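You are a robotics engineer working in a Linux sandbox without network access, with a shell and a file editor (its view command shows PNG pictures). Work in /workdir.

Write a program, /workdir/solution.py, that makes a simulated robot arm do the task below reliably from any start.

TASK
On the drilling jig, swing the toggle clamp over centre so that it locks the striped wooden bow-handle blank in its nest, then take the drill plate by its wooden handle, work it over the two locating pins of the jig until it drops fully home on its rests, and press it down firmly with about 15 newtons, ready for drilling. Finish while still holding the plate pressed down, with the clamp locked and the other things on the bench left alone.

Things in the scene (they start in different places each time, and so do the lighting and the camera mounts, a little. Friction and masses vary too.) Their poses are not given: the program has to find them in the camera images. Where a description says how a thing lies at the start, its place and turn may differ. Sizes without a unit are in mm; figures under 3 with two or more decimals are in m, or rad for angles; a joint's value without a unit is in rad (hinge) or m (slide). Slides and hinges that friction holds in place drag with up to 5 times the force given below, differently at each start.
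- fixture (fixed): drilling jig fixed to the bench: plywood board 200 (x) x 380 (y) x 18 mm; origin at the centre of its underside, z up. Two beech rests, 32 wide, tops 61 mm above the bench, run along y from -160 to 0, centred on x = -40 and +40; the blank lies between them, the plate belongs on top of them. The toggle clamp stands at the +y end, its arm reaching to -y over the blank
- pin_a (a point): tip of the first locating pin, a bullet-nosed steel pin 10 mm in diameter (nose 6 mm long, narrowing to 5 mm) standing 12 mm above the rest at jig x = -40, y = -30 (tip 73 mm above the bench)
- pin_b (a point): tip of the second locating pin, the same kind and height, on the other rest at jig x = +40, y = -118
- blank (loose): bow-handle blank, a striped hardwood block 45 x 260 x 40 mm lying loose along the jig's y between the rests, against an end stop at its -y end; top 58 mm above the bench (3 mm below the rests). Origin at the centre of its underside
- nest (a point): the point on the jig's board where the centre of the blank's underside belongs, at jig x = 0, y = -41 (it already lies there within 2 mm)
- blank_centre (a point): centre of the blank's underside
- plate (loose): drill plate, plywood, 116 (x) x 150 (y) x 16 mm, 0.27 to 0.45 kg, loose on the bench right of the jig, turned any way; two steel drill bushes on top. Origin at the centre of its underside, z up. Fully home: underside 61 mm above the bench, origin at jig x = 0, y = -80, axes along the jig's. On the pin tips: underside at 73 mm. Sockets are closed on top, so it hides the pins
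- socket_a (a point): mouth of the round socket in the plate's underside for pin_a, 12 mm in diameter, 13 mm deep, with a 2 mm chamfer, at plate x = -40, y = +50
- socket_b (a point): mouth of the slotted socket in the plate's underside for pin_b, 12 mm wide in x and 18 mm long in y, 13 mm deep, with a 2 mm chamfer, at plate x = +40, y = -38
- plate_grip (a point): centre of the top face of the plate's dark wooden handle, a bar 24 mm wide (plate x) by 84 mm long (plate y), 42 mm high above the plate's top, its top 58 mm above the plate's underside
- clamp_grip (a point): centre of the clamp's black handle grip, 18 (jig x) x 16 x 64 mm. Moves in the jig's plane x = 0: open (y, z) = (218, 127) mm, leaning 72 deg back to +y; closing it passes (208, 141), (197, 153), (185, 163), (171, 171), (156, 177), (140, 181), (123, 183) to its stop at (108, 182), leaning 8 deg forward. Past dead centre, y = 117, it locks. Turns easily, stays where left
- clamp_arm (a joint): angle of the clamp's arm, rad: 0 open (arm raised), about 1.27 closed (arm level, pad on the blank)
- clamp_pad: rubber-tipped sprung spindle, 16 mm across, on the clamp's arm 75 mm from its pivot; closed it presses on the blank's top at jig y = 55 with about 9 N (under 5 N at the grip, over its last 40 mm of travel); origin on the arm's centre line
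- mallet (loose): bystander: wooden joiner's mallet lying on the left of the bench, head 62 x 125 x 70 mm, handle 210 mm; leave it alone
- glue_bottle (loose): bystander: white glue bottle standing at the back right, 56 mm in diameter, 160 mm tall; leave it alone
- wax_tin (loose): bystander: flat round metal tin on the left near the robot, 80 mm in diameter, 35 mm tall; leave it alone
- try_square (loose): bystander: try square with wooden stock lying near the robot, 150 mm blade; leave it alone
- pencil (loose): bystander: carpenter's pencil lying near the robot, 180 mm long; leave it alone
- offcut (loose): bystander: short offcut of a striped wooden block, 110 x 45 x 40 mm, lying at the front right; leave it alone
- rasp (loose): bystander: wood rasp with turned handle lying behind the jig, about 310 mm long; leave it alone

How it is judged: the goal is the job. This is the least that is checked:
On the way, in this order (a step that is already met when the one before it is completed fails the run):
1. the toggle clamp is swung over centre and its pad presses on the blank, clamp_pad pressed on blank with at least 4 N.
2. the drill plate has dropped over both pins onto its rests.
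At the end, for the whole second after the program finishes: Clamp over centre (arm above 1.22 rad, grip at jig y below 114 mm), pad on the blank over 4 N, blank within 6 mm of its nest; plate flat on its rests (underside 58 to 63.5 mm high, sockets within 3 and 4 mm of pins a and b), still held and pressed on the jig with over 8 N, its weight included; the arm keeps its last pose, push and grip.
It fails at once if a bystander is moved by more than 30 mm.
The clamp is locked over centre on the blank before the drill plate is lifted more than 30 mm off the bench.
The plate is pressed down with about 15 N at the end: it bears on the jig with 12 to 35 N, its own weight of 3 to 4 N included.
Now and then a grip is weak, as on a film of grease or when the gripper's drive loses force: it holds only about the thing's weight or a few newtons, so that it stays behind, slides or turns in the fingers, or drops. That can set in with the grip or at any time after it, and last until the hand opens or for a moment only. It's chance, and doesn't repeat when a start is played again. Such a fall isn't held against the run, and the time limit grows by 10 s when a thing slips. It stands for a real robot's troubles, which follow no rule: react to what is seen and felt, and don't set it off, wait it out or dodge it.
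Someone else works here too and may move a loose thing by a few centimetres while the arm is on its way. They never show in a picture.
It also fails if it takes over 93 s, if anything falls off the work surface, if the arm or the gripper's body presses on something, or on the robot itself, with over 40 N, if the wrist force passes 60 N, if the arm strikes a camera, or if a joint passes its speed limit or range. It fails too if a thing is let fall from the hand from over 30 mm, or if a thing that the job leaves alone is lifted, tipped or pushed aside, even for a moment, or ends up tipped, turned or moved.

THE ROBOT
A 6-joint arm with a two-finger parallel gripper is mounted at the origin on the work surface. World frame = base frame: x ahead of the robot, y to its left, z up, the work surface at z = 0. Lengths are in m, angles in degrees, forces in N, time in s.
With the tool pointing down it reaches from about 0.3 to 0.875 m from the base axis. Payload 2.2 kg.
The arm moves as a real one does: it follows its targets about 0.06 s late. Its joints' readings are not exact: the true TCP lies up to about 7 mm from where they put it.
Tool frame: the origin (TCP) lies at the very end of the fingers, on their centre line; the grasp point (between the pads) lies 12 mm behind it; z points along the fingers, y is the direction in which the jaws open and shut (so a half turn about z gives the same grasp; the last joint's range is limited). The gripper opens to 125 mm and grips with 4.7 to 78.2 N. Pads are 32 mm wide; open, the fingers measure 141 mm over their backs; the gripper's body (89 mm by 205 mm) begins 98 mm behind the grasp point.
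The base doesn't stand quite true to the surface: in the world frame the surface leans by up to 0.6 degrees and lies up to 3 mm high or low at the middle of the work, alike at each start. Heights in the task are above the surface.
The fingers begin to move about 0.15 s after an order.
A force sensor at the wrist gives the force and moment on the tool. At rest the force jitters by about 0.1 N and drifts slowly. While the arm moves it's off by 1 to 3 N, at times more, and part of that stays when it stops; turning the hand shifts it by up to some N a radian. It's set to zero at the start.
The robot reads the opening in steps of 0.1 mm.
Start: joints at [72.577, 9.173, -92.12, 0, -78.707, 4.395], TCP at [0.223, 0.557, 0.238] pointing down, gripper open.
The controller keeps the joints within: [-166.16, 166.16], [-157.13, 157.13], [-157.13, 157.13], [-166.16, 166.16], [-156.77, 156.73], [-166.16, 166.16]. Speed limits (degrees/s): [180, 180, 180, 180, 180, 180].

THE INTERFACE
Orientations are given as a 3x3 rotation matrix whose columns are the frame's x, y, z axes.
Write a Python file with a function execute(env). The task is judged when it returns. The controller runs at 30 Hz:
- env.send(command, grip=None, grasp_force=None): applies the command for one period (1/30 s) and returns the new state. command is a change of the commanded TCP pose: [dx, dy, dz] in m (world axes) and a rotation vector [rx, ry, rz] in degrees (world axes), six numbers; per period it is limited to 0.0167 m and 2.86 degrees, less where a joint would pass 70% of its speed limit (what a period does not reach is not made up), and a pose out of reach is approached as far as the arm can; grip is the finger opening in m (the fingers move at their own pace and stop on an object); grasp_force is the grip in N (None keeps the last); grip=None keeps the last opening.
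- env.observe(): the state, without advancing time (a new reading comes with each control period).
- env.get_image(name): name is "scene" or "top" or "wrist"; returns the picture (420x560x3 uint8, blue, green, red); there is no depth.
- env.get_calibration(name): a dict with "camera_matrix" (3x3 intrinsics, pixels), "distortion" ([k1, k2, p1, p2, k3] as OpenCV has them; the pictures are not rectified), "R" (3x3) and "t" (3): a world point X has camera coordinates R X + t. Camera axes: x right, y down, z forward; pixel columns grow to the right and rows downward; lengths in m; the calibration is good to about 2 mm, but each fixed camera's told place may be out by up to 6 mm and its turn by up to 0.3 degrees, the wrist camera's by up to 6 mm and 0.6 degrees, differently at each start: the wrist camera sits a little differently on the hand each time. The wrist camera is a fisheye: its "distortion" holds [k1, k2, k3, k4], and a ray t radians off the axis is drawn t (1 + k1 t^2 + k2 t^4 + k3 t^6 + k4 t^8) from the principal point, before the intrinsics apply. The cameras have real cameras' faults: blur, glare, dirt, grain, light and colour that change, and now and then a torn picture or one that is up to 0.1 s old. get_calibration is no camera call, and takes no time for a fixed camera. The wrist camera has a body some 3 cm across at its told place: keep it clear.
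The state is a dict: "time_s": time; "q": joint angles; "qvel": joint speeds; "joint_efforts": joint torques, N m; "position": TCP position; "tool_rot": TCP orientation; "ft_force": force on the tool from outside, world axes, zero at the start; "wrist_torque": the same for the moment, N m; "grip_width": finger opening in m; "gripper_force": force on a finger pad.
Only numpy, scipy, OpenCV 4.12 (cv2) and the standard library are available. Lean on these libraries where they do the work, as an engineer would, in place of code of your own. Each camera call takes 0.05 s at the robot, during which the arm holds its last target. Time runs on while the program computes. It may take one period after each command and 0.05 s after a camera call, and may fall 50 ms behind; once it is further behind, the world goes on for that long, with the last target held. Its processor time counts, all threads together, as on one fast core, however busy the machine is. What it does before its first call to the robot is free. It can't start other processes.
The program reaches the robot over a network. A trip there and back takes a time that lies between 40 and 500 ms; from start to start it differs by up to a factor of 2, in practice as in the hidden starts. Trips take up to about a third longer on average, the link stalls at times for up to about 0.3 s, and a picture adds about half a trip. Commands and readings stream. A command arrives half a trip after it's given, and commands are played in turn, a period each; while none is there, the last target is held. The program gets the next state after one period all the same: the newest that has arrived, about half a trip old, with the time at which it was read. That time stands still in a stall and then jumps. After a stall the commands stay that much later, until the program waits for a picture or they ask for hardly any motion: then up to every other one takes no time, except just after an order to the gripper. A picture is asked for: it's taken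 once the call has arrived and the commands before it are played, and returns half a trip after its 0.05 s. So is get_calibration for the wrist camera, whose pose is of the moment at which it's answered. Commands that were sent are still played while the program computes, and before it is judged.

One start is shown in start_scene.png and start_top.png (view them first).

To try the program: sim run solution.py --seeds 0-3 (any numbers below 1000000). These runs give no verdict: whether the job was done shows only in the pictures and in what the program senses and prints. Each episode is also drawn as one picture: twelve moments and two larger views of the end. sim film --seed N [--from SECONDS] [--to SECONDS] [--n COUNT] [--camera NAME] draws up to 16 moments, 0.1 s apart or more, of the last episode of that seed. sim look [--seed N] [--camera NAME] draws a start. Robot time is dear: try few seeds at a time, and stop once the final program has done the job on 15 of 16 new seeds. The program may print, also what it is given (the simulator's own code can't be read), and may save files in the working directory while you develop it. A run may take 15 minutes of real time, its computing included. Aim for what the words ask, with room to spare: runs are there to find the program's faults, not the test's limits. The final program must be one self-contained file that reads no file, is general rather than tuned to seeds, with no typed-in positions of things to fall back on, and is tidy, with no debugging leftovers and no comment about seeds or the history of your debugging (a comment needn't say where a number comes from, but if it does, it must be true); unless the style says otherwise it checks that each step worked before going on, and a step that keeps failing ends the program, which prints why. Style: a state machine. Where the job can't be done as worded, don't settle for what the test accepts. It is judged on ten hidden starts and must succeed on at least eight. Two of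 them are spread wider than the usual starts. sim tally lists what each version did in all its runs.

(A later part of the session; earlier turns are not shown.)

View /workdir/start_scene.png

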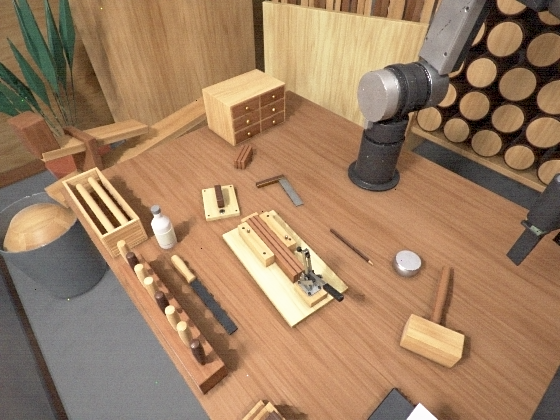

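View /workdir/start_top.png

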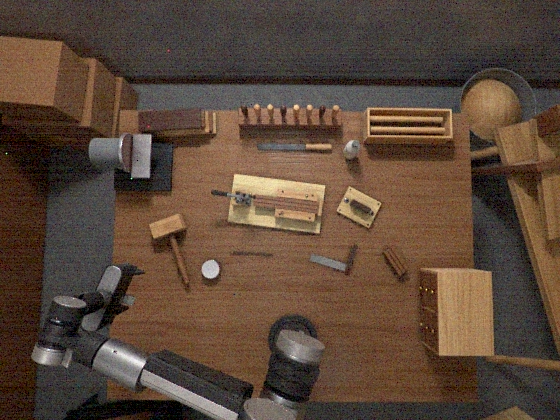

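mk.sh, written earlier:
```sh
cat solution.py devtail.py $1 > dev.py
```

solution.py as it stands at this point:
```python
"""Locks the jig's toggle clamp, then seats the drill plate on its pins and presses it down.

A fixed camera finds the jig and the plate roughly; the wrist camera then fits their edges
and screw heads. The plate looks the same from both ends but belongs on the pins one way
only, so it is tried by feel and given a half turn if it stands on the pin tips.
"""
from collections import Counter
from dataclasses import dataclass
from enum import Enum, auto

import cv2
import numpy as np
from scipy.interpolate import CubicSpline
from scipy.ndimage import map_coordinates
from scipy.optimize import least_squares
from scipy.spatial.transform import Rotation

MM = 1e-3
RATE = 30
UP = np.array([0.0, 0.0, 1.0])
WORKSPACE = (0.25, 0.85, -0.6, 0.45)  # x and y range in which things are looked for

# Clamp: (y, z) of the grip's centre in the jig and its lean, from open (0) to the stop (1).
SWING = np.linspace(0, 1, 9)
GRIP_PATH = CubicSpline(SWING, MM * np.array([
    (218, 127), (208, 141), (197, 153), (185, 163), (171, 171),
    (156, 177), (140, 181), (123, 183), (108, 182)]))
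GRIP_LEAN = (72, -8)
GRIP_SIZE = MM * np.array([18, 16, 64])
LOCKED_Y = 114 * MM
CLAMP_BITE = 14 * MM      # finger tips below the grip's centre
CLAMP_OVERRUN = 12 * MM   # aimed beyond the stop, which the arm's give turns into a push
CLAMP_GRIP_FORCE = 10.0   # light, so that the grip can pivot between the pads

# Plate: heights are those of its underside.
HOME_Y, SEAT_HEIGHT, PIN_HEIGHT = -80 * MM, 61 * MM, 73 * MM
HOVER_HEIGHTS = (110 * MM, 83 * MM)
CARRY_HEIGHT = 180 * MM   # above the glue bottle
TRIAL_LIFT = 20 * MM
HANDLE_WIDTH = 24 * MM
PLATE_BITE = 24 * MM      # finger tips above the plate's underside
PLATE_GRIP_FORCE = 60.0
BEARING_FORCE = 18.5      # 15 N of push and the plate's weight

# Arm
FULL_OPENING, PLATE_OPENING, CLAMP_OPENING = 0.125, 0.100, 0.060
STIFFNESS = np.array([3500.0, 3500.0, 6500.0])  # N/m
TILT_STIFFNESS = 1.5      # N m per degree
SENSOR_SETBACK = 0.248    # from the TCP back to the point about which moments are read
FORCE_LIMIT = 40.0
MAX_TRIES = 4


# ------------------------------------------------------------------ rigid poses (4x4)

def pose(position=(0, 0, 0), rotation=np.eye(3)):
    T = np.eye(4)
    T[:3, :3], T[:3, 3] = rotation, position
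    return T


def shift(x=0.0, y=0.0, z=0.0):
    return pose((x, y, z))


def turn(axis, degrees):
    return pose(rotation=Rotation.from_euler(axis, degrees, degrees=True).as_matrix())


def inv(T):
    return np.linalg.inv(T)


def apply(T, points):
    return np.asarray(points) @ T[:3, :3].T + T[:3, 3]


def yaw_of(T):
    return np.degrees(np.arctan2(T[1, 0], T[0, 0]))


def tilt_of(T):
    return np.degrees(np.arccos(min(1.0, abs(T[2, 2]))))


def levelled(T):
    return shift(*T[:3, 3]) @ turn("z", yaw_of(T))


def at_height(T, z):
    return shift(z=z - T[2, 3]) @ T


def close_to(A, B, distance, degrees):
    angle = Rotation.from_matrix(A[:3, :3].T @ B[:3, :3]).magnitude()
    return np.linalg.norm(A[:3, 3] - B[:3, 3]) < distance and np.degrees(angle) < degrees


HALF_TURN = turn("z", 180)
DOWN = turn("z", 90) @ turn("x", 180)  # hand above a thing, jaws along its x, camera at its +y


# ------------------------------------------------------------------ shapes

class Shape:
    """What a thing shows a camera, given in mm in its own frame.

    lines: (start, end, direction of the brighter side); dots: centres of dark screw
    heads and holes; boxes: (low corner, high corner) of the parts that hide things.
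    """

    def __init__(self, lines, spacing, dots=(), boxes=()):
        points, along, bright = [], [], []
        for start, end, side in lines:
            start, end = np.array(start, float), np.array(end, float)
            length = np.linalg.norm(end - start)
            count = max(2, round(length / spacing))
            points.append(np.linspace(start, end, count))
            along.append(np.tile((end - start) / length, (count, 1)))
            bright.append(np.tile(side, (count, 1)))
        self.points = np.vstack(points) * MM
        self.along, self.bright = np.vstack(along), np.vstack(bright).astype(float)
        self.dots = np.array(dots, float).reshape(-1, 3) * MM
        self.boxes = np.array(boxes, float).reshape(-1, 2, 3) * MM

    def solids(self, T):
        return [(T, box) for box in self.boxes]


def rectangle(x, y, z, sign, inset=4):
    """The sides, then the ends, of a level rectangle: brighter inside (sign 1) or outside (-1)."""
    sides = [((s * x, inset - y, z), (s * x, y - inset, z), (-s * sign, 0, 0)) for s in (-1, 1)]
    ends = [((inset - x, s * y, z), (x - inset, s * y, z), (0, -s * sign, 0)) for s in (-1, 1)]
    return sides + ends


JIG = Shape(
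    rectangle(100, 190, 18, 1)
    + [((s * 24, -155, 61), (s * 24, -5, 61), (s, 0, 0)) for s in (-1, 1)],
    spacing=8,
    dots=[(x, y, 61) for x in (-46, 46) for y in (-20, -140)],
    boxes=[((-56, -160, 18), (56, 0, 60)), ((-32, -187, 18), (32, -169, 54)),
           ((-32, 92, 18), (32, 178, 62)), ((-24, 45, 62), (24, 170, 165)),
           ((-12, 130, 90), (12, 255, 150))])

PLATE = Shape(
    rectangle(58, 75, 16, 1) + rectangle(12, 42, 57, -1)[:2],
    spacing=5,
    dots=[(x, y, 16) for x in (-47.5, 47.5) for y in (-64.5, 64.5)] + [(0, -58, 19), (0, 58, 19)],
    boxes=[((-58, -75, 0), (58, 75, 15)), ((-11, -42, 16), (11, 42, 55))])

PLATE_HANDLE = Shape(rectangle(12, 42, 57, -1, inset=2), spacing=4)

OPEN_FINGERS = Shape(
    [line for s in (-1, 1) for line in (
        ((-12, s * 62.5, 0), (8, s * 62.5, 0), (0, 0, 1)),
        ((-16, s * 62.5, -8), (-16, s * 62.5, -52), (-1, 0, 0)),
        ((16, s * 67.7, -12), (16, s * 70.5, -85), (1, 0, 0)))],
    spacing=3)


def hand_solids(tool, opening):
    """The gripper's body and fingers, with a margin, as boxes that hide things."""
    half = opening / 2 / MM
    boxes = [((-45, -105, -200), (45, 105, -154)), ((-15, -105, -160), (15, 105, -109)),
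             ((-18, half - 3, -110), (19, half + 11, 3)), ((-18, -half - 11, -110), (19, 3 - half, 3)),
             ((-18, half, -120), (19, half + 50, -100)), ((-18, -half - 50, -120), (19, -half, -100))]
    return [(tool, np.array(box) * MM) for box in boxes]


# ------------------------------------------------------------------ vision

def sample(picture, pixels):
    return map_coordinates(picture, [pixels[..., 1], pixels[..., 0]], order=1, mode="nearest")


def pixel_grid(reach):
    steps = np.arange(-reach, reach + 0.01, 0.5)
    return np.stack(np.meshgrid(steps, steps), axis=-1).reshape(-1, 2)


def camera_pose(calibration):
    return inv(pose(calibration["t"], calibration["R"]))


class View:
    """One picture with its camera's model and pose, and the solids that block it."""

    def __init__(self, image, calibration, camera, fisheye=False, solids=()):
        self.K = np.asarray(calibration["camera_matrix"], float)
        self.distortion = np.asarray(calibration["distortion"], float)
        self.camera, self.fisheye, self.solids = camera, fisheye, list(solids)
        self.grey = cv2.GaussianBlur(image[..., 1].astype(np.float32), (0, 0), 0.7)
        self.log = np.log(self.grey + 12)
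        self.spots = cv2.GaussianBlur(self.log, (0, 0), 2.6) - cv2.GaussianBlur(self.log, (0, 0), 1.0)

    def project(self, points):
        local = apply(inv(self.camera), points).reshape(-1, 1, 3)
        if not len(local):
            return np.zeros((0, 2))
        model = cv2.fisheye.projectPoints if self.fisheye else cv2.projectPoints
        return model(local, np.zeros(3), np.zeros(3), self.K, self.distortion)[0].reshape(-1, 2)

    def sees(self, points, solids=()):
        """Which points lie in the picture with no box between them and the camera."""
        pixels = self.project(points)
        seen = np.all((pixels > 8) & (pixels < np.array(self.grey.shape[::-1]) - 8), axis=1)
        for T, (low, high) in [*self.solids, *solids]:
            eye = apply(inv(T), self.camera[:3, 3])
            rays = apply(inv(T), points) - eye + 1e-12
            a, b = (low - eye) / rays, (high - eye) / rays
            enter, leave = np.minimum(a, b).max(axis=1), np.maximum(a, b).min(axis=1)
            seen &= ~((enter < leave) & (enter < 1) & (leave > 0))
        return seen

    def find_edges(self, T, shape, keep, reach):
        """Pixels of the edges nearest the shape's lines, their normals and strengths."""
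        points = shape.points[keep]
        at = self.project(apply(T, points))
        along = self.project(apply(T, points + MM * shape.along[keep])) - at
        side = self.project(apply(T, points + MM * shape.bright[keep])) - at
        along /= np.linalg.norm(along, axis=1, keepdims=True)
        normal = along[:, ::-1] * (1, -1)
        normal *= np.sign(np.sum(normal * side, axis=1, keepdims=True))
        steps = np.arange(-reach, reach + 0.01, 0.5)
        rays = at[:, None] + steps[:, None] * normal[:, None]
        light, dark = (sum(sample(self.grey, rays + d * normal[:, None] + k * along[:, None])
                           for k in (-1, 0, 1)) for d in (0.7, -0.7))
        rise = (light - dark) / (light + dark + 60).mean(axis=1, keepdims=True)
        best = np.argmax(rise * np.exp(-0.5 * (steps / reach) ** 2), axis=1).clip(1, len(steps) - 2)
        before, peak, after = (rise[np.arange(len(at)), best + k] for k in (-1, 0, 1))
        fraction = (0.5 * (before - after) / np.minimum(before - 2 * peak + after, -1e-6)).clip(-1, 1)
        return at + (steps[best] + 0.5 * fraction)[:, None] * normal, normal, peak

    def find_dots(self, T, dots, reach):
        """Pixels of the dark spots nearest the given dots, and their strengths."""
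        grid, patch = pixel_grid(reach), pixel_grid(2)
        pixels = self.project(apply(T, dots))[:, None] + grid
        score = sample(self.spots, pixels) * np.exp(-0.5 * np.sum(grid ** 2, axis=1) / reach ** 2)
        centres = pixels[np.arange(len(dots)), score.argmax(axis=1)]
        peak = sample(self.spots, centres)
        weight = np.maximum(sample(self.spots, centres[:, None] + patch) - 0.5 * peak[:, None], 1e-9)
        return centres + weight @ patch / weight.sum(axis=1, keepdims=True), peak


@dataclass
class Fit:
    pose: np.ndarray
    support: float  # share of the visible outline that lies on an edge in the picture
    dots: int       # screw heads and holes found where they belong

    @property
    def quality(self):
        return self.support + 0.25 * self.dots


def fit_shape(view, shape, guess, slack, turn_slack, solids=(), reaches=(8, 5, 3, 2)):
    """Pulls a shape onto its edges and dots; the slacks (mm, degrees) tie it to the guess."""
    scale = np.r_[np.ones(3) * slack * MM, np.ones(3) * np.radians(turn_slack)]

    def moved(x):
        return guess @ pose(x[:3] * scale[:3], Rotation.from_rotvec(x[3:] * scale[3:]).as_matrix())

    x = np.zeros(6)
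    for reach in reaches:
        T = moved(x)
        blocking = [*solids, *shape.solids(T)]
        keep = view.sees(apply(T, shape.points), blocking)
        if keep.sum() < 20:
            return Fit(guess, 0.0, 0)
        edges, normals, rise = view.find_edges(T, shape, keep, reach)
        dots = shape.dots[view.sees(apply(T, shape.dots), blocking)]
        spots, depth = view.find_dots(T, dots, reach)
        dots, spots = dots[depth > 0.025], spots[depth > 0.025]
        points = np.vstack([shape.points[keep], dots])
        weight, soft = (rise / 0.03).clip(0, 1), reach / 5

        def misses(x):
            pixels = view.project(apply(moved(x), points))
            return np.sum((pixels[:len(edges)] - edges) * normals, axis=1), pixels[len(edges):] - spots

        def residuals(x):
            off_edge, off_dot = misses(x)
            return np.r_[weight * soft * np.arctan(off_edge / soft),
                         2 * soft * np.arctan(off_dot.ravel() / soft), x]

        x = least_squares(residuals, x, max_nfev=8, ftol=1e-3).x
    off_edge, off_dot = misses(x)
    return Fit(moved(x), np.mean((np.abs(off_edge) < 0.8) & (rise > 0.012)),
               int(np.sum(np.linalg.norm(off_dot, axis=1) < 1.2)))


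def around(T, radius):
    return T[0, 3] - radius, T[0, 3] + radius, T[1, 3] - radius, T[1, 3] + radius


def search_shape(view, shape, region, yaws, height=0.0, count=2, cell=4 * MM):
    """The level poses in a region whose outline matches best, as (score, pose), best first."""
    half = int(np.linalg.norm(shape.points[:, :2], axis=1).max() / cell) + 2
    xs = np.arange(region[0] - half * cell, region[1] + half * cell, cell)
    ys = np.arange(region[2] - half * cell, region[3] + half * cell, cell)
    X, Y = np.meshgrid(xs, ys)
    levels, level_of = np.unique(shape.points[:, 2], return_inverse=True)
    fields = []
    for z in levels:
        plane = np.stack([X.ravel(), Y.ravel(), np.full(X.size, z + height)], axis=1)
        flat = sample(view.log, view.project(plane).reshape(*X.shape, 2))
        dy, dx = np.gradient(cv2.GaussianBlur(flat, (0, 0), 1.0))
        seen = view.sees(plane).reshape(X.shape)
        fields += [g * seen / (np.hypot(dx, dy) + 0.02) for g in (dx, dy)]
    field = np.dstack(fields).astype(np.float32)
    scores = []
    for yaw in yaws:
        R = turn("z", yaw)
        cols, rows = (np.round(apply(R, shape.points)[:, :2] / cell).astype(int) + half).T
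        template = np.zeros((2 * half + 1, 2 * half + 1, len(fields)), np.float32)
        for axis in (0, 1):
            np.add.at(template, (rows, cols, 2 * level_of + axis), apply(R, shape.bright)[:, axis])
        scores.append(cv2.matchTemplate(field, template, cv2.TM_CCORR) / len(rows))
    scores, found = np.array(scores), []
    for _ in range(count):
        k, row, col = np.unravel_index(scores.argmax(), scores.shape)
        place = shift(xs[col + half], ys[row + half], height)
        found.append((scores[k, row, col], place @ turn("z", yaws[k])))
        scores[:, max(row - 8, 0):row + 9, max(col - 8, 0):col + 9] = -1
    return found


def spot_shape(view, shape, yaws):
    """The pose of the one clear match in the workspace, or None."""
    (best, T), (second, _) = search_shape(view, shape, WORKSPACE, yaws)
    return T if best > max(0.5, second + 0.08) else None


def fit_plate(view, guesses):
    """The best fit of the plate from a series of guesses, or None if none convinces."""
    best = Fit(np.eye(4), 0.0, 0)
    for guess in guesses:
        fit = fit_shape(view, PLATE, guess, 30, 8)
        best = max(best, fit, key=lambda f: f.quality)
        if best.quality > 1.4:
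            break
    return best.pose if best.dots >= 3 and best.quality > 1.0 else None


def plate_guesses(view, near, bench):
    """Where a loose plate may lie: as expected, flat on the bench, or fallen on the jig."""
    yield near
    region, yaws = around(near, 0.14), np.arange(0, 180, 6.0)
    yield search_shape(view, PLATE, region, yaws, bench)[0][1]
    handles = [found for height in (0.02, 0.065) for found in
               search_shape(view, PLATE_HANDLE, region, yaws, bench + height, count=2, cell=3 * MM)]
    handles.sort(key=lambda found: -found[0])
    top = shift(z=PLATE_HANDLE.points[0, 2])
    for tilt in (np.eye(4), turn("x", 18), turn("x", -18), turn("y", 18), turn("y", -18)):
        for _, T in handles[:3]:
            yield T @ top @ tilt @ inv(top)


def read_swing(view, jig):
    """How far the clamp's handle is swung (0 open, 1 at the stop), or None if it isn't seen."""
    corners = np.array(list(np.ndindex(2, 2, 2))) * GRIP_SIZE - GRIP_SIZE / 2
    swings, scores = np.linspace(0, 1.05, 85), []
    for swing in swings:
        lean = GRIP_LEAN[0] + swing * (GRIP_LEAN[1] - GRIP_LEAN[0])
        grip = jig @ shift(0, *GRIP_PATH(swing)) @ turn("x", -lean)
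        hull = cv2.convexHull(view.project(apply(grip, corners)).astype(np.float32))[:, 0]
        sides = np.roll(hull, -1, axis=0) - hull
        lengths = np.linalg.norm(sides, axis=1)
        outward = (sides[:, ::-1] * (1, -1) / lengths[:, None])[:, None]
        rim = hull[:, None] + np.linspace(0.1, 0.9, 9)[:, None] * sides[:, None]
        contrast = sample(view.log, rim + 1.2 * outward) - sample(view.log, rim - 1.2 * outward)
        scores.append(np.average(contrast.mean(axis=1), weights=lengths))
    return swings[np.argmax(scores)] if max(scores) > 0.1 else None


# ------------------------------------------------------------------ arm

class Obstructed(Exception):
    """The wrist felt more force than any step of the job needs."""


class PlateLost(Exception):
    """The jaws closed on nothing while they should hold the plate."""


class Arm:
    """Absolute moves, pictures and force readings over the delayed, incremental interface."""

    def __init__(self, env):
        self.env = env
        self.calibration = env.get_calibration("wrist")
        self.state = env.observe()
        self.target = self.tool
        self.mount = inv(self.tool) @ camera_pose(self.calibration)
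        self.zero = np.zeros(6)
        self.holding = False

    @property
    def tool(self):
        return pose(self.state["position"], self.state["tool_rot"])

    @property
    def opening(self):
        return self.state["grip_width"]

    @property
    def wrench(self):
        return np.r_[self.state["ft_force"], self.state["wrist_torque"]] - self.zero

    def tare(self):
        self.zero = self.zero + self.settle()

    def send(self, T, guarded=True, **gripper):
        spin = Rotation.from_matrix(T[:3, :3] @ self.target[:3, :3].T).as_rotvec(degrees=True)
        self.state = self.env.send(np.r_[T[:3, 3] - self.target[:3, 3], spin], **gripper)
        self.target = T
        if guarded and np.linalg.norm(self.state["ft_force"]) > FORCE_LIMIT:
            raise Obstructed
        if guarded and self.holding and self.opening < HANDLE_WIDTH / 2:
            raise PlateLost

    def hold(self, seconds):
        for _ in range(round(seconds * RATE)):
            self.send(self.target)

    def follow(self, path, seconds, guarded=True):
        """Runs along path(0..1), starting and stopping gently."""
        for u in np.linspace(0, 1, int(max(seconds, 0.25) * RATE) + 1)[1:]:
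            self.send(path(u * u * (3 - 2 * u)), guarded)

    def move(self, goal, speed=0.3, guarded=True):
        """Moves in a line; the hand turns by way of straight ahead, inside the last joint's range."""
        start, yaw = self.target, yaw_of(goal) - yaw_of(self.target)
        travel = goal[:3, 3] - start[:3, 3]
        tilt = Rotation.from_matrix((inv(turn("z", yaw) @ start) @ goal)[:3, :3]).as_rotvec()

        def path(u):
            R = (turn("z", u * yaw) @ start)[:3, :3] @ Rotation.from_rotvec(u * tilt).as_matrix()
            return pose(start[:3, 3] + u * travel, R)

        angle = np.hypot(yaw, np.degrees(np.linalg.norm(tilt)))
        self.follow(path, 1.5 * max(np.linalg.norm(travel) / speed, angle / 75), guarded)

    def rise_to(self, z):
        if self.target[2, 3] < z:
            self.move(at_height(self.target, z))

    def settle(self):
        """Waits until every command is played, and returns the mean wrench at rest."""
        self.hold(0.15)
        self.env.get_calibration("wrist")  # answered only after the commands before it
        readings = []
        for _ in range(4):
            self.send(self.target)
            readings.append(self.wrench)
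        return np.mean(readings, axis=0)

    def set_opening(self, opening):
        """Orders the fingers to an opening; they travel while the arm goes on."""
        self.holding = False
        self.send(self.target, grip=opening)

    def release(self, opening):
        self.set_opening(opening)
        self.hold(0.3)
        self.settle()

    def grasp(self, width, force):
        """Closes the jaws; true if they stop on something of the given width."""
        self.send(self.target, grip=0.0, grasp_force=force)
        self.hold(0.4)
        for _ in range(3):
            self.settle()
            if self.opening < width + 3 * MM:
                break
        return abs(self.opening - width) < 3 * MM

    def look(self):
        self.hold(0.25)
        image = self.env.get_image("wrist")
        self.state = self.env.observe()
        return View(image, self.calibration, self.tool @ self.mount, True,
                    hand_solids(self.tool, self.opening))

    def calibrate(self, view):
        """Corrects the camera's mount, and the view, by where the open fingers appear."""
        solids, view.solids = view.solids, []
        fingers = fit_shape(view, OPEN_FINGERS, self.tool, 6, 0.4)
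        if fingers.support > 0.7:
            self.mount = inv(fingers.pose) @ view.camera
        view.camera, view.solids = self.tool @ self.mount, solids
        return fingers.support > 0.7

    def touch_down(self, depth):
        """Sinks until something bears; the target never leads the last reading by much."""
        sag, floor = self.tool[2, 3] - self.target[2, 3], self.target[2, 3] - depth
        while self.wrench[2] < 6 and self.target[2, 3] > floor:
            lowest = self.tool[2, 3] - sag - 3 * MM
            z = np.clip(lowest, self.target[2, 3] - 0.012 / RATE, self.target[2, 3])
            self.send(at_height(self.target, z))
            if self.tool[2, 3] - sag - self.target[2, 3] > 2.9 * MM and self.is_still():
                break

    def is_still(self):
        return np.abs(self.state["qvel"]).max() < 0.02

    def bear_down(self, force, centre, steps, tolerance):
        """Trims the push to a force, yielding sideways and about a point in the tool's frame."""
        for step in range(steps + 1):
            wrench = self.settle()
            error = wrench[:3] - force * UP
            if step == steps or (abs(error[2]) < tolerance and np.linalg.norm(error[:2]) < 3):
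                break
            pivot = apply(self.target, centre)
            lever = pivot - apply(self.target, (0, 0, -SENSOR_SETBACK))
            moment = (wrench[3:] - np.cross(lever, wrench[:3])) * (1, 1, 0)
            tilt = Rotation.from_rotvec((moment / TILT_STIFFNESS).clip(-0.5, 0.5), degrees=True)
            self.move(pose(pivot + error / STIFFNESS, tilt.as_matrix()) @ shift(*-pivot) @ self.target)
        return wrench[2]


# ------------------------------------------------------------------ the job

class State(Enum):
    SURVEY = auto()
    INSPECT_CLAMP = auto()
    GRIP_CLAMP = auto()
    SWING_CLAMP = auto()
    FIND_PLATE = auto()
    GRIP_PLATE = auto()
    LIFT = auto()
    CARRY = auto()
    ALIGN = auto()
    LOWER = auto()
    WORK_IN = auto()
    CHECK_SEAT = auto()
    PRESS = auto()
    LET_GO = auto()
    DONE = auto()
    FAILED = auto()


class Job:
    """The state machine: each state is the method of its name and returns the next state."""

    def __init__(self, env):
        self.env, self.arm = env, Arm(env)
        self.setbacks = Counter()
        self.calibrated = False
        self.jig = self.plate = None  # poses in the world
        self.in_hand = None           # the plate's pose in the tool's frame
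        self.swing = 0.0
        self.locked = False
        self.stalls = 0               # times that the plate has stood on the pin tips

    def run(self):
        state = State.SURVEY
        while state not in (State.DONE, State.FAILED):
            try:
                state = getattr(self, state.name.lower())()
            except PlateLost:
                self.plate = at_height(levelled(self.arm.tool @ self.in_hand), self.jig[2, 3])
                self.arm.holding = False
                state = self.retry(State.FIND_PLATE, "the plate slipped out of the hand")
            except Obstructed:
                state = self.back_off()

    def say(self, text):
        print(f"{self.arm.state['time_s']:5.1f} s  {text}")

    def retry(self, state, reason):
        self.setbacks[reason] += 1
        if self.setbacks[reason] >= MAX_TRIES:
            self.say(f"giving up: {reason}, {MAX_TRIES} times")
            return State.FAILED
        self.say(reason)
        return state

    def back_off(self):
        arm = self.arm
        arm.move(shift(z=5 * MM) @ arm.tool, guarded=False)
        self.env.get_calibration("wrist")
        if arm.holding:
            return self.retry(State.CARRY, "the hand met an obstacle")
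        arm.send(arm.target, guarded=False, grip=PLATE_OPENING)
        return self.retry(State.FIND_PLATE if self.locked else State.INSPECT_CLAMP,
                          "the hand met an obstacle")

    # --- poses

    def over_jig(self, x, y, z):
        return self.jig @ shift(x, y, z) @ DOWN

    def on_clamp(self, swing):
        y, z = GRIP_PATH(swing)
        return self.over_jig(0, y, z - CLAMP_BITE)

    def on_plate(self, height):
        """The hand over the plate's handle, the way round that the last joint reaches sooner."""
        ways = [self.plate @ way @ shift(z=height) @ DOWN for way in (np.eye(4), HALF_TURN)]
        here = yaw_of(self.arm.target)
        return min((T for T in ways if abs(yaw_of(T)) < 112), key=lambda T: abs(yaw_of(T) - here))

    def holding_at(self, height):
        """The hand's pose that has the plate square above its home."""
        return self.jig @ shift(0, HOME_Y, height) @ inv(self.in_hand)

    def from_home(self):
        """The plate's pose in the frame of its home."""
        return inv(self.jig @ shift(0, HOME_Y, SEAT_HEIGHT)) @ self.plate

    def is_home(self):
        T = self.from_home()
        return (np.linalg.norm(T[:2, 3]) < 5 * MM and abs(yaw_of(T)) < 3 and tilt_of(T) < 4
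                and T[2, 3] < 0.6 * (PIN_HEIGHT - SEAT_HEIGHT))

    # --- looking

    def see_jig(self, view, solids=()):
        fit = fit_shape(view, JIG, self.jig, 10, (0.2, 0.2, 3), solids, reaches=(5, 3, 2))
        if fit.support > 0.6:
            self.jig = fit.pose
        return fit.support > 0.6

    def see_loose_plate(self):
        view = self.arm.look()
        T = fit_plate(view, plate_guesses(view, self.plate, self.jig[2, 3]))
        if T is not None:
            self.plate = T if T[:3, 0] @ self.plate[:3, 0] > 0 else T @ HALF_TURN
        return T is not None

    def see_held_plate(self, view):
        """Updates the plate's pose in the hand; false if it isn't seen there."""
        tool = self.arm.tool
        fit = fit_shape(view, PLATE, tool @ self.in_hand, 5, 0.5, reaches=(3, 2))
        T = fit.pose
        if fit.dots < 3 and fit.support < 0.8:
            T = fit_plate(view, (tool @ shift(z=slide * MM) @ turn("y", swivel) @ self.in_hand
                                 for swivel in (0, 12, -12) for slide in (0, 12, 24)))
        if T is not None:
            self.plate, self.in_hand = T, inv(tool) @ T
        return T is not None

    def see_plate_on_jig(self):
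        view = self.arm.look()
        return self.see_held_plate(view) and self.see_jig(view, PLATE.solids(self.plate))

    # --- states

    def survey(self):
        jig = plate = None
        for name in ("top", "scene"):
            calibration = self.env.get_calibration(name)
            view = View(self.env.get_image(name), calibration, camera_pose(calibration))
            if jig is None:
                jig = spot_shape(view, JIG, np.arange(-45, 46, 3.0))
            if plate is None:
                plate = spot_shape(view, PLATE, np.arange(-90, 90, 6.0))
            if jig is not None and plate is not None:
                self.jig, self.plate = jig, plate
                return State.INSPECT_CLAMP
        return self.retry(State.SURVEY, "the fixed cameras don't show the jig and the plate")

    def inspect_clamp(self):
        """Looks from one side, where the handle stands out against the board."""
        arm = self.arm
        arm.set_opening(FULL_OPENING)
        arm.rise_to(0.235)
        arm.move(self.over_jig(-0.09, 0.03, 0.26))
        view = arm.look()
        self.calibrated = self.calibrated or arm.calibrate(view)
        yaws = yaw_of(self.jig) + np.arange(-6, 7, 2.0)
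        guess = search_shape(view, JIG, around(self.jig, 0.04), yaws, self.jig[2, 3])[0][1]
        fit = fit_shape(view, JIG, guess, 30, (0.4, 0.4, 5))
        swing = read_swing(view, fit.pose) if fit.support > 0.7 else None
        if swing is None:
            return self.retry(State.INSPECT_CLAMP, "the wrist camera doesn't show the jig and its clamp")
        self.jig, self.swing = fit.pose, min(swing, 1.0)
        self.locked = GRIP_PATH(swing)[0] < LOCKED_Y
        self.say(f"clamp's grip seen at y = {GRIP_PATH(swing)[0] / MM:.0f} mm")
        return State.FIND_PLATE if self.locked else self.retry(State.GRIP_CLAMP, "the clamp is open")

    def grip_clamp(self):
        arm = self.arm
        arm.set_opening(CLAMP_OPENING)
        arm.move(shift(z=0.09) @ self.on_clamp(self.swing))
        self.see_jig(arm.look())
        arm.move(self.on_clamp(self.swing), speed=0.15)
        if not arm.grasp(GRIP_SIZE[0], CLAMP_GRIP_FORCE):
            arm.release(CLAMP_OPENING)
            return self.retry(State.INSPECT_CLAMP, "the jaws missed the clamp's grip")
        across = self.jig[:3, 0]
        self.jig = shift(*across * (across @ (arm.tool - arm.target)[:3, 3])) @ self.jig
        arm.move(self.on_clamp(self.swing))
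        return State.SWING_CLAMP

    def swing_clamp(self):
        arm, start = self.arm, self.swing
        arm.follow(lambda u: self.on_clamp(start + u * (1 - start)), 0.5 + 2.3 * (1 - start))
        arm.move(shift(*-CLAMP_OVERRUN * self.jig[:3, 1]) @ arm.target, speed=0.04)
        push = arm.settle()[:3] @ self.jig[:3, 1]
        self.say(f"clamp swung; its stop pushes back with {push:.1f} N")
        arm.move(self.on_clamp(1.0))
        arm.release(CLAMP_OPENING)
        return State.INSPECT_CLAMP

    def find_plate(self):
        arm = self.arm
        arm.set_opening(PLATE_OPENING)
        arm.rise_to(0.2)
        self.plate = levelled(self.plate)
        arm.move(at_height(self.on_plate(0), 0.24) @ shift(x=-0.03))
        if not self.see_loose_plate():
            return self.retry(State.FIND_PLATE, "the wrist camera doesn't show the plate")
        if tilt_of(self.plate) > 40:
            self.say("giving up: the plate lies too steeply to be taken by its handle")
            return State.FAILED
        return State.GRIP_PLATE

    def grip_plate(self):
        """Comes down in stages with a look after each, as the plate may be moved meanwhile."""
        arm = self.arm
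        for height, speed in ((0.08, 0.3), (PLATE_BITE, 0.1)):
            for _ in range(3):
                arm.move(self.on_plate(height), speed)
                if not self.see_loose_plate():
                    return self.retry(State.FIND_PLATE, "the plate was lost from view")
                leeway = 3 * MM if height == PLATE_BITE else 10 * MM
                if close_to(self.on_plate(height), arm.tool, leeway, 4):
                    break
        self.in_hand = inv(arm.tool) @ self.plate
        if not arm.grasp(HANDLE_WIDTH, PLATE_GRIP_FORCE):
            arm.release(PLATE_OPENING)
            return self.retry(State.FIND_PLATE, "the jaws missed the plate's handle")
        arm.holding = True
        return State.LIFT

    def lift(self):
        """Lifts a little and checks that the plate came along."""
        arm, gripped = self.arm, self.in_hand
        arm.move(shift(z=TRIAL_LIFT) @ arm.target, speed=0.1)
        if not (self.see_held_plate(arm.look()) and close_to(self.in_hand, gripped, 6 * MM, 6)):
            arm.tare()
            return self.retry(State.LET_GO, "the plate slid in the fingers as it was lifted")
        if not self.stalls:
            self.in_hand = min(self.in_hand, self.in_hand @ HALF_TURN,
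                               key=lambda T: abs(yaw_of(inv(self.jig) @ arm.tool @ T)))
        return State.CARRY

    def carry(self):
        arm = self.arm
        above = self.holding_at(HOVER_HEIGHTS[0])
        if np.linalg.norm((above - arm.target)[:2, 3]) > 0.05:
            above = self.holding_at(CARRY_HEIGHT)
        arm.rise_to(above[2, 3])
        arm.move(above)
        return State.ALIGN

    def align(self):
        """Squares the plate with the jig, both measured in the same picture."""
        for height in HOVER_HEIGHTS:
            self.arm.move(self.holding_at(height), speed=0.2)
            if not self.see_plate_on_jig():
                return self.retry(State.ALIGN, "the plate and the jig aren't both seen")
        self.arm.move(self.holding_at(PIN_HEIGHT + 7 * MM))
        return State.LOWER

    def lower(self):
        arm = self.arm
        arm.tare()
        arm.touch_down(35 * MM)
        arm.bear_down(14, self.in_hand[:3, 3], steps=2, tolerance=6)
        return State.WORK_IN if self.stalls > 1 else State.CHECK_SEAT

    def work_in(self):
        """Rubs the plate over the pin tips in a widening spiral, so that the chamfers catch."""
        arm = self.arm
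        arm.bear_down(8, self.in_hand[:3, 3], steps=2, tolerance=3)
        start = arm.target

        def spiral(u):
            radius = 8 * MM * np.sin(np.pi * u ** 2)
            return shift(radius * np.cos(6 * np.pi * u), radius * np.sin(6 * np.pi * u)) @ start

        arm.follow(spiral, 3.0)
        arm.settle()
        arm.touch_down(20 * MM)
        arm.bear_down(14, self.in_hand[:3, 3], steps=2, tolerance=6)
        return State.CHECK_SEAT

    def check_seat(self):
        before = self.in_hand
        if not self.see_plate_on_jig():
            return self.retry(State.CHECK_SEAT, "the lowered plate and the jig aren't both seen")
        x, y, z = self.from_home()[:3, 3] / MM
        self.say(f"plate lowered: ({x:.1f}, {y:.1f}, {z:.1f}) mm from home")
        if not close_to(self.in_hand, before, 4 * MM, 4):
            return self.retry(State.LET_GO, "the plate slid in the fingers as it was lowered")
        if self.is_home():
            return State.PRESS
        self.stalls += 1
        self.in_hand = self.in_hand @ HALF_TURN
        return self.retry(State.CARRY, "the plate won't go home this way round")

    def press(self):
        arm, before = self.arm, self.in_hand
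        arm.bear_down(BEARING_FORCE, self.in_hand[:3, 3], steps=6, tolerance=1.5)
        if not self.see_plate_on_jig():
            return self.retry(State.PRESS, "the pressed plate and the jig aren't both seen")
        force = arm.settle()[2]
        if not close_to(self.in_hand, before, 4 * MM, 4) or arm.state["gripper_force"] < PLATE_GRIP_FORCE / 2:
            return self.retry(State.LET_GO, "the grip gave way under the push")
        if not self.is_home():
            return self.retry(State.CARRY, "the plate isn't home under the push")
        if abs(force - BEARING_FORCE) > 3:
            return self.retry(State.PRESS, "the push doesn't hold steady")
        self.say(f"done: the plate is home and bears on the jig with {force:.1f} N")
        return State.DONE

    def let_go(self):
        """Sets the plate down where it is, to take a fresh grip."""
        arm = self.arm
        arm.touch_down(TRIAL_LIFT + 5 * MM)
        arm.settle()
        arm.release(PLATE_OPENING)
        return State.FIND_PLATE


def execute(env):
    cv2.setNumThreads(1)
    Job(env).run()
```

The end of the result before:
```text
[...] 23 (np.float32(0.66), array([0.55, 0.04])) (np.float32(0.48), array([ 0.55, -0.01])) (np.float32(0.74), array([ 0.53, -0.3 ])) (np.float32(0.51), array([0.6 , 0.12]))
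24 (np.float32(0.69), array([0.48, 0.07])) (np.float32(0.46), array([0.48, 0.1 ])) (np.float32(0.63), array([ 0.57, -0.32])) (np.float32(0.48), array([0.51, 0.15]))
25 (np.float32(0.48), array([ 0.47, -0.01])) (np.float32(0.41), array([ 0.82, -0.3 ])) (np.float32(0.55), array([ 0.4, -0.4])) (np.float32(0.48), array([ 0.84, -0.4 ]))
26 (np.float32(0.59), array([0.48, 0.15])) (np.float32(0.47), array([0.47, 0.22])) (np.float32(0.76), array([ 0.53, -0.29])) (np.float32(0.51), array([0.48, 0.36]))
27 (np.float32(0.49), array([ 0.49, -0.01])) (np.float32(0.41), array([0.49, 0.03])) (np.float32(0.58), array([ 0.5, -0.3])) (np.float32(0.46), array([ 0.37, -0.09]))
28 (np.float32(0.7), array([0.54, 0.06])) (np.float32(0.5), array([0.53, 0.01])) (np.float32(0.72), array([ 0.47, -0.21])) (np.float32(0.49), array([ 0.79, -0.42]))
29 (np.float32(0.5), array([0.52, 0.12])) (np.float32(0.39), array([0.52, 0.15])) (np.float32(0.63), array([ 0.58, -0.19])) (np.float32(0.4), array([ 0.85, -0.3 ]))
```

```bash
cd /workdir; python3 - <<'E'
s=open('solution.py').read()
a=s.index("        while self.wrench[2] < 6 and");b=s.index("    def bear_down")
s=s[:a]+'''        for _ in range(8 * RATE):
            if self.wrench[2] > 6 or self.target[2, 3] < floor:
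                break
            lowest = self.tool[2, 3] - sag - 3 * MM
            z = np.clip(lowest, self.target[2, 3] - 0.012 / RATE, self.target[2, 3])
            self.send(at_height(self.target, z))

'''+s[b:]
s=s.replace('''        self.jig, self.swing = fit.pose, min(swing, 1.0)
''','''        self.jig = fit.pose
        self.swing = min(swing, 1.0) if self.swung or swing > 0.15 else 0.0
''')
s=s.replace('''        return State.FIND_PLATE if self.locked else self.retry(State.GRIP_CLAMP, "the clamp is open")
''','''        if self.locked:
            return State.FIND_PLATE
        return self.retry(State.GRIP_CLAMP, "the clamp didn't lock") if self.swung else State.GRIP_CLAMP
''')
s=s.replace("        self.locked = False\n","        self.swung = self.locked = False\n")
s=s.replace("        arm, start = self.arm, self.swing\n","        arm, start = self.arm, self.swing\n        self.swung = True\n")
open('solution.py','w').write(s)
E
sh mk.sh; sim run dev.py --seeds 3-6
```

```text
seed 3: ran (47.28 s, 1.19 s of it while the program computed)
  peaks (forces smoothed over 0.04 s; joint_speed as a share of its limit): {'wrist_N': 20.7, 'joint_speed': 0.28}; upsets: ['plate was moved 25 mm at 16.9 s']
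  printed:
      4.5 s  clamp's grip seen at y = 212 mm
     12.2 s  clamp swung; its stop pushes back with 18.4 N
     14.9 s  clamp's grip seen at y = 111 mm
     23.6 s  the plate slid in the fingers as it was lifted
     43.0 s  plate lowered: (1.3, -0.7, 1.0) mm from home
     44.5 s  done: the plate is home and bears on the jig with 17.9 N
    after: Fz 17.8..18.0 F [-2.21  0.81 17.91] cop [-49.88 -24.44] home [ 1.1  -0.42  0.36 -0.07  0.    0.22] inhand [ -0.25  -1.07 -26.11   0.07   0.06   1.16]
    survey@0.1 inspect_clamp@0.1 grip_clamp@4.5 swing_clamp@8.5 inspect_clamp@13.3 find_plate@14.9 grip_plate@18.2 lift@22.2 let_go@23.6 find_plate@27.4 grip_plate@29.3 lift@33.1 carry@34.0 align@36.4 lower@38.7 check_seat@42.3 press@43.0
    rec/r0_8841.pkl
seed 4: ran (53.36 s, 1.17 s of it while the program computed)
  peaks (forces smoothed over 0.04 s; joint_speed as a share of its limit): {'wrist_N': 20.37, 'joint_speed': 0.42}
  printed:
      5.3 s  clamp's grip seen at y = 215 mm
     13.3 s  clamp swung; its stop pushes back with 19.0 N
     16.2 s  clamp's grip seen at y = 111 mm
     27.8 s  the plate and the jig aren't both seen
     34.4 s  plate lowered: (1.6, -0.1, 12.7) mm from home
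     34.4 s  the plate won't go home this way round
     46.1 s  plate lowered: (1.6, -0.2, 0.3) mm from home
     50.6 s  done: the plate is home and bears on the jig with 19.9 N
    after: Fz 19.8..19.9 F [-1.98  0.14 19.86] cop [-4.78  2.58] home [ 1.67 -0.19  0.38  0.08 -0.33 -0.68] inhand [  -0.24   -0.22  -32.8  -179.84   -0.57   -0.62]
    survey@0.2 inspect_clamp@0.2 grip_clamp@5.3 swing_clamp@9.5 inspect_clamp@14.4 find_plate@16.2 grip_plate@19.1 lift@23.3 carry@24.4 align@26.6 align@27.8 lower@30.1 check_seat@33.6 carry@34.4 align@38.3 lower@40.4 check_seat@45.3 press@46.1
    rec/r1_8840.pkl
seed 5: ran (75.15 s, 1.01 s of it while the program computed)
  peaks (forces smoothed over 0.04 s; joint_speed as a share of its limit): {'wrist_N': 21.53, 'joint_speed': 0.41}
  printed:
      5.1 s  clamp's grip seen at y = 214 mm
     13.1 s  clamp swung; its stop pushes back with 19.0 N
     16.0 s  clamp's grip seen at y = 109 mm
     32.7 s  plate lowered: (1.8, -0.0, 13.1) mm from home
     32.7 s  the plate won't go home this way round
     44.5 s  plate lowered: (1.6, -0.6, -0.7) mm from home
     51.5 s  the push doesn't hold steady
     58.6 s  the push doesn't hold steady
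     65.5 s  the push doesn't hold steady
     72.4 s  giving up: the push doesn't hold steady, 4 times
    after: Fz 14.1..14.3 F [ 3.1   0.22 14.2 ] cop [-47.72  -0.25] home [ 1.03 -0.8  -0.67 -0.27 -0.25 -0.69] inhand [  0.03  -1.46 -27.61 179.99   0.33  -0.55]
    survey@0.4 inspect_clamp@0.4 grip_clamp@5.1 swing_clamp@9.3 inspect_clamp@14.2 find_plate@16.0 grip_plate@19.2 lift@23.5 carry@24.5 align@27.0 lower@29.5 check_seat@31.9 carry@32.7 align@36.5 lower@38.8 check_seat@43.8 press@44.5 press@51.5 press@58.6 press@65.5
    rec/r3_8842.pkl
seed 6: ran (64.73 s, 0.99 s of it while the program computed)
  peaks (forces smoothed over 0.04 s; joint_speed as a share of its limit): {'wrist_N': 22.37, 'joint_speed': 0.42}
  printed:
      4.3 s  clamp's grip seen at y = 215 mm
     12.2 s  clamp swung; its stop pushes back with 19.0 N
     15.3 s  clamp's grip seen at y = 111 mm
     24.7 s  the plate slid in the fingers as it was lifted
     45.8 s  plate lowered: (2.2, 1.1, 16.0) mm from home
     45.8 s  the plate won't go home this way round
     57.5 s  plate lowered: (1.1, -0.1, 1.8) mm from home
     62.0 s  done: the plate is home and bears on the jig with 17.9 N
    after: Fz 17.9..18.1 F [-2.11 -0.2  17.95] cop [-7.5   2.44] home [ 0.77 -0.25  2.05  0.1  -0.18  0.09] inhand [   1.01   -1.1   -25.36 -179.73   -0.01   -0.05]
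    survey@0.1 inspect_clamp@0.1 grip_clamp@4.3 swing_clamp@8.4 inspect_clamp@13.4 find_plate@15.3 grip_plate@18.8 lift@23.1 let_go@24.7 find_plate@29.6 grip_plate@31.6 lift@35.8 carry@36.9 align@39.8 lower@42.3 check_seat@45.0 carry@45.8 align@49.6 lower@51.9 check_seat@56.8 press@57.5
    rec/r2_8847.pkl
seed 3 drawn, picture: /workdir/pics/film_7_3.png
seed 4 drawn, picture: /workdir/pics/film_7_4.png
seed 5 drawn, picture: /workdir/pics/film_7_5.png
seed 6 drawn, picture: /workdir/pics/film_7_6.png
4 run
```

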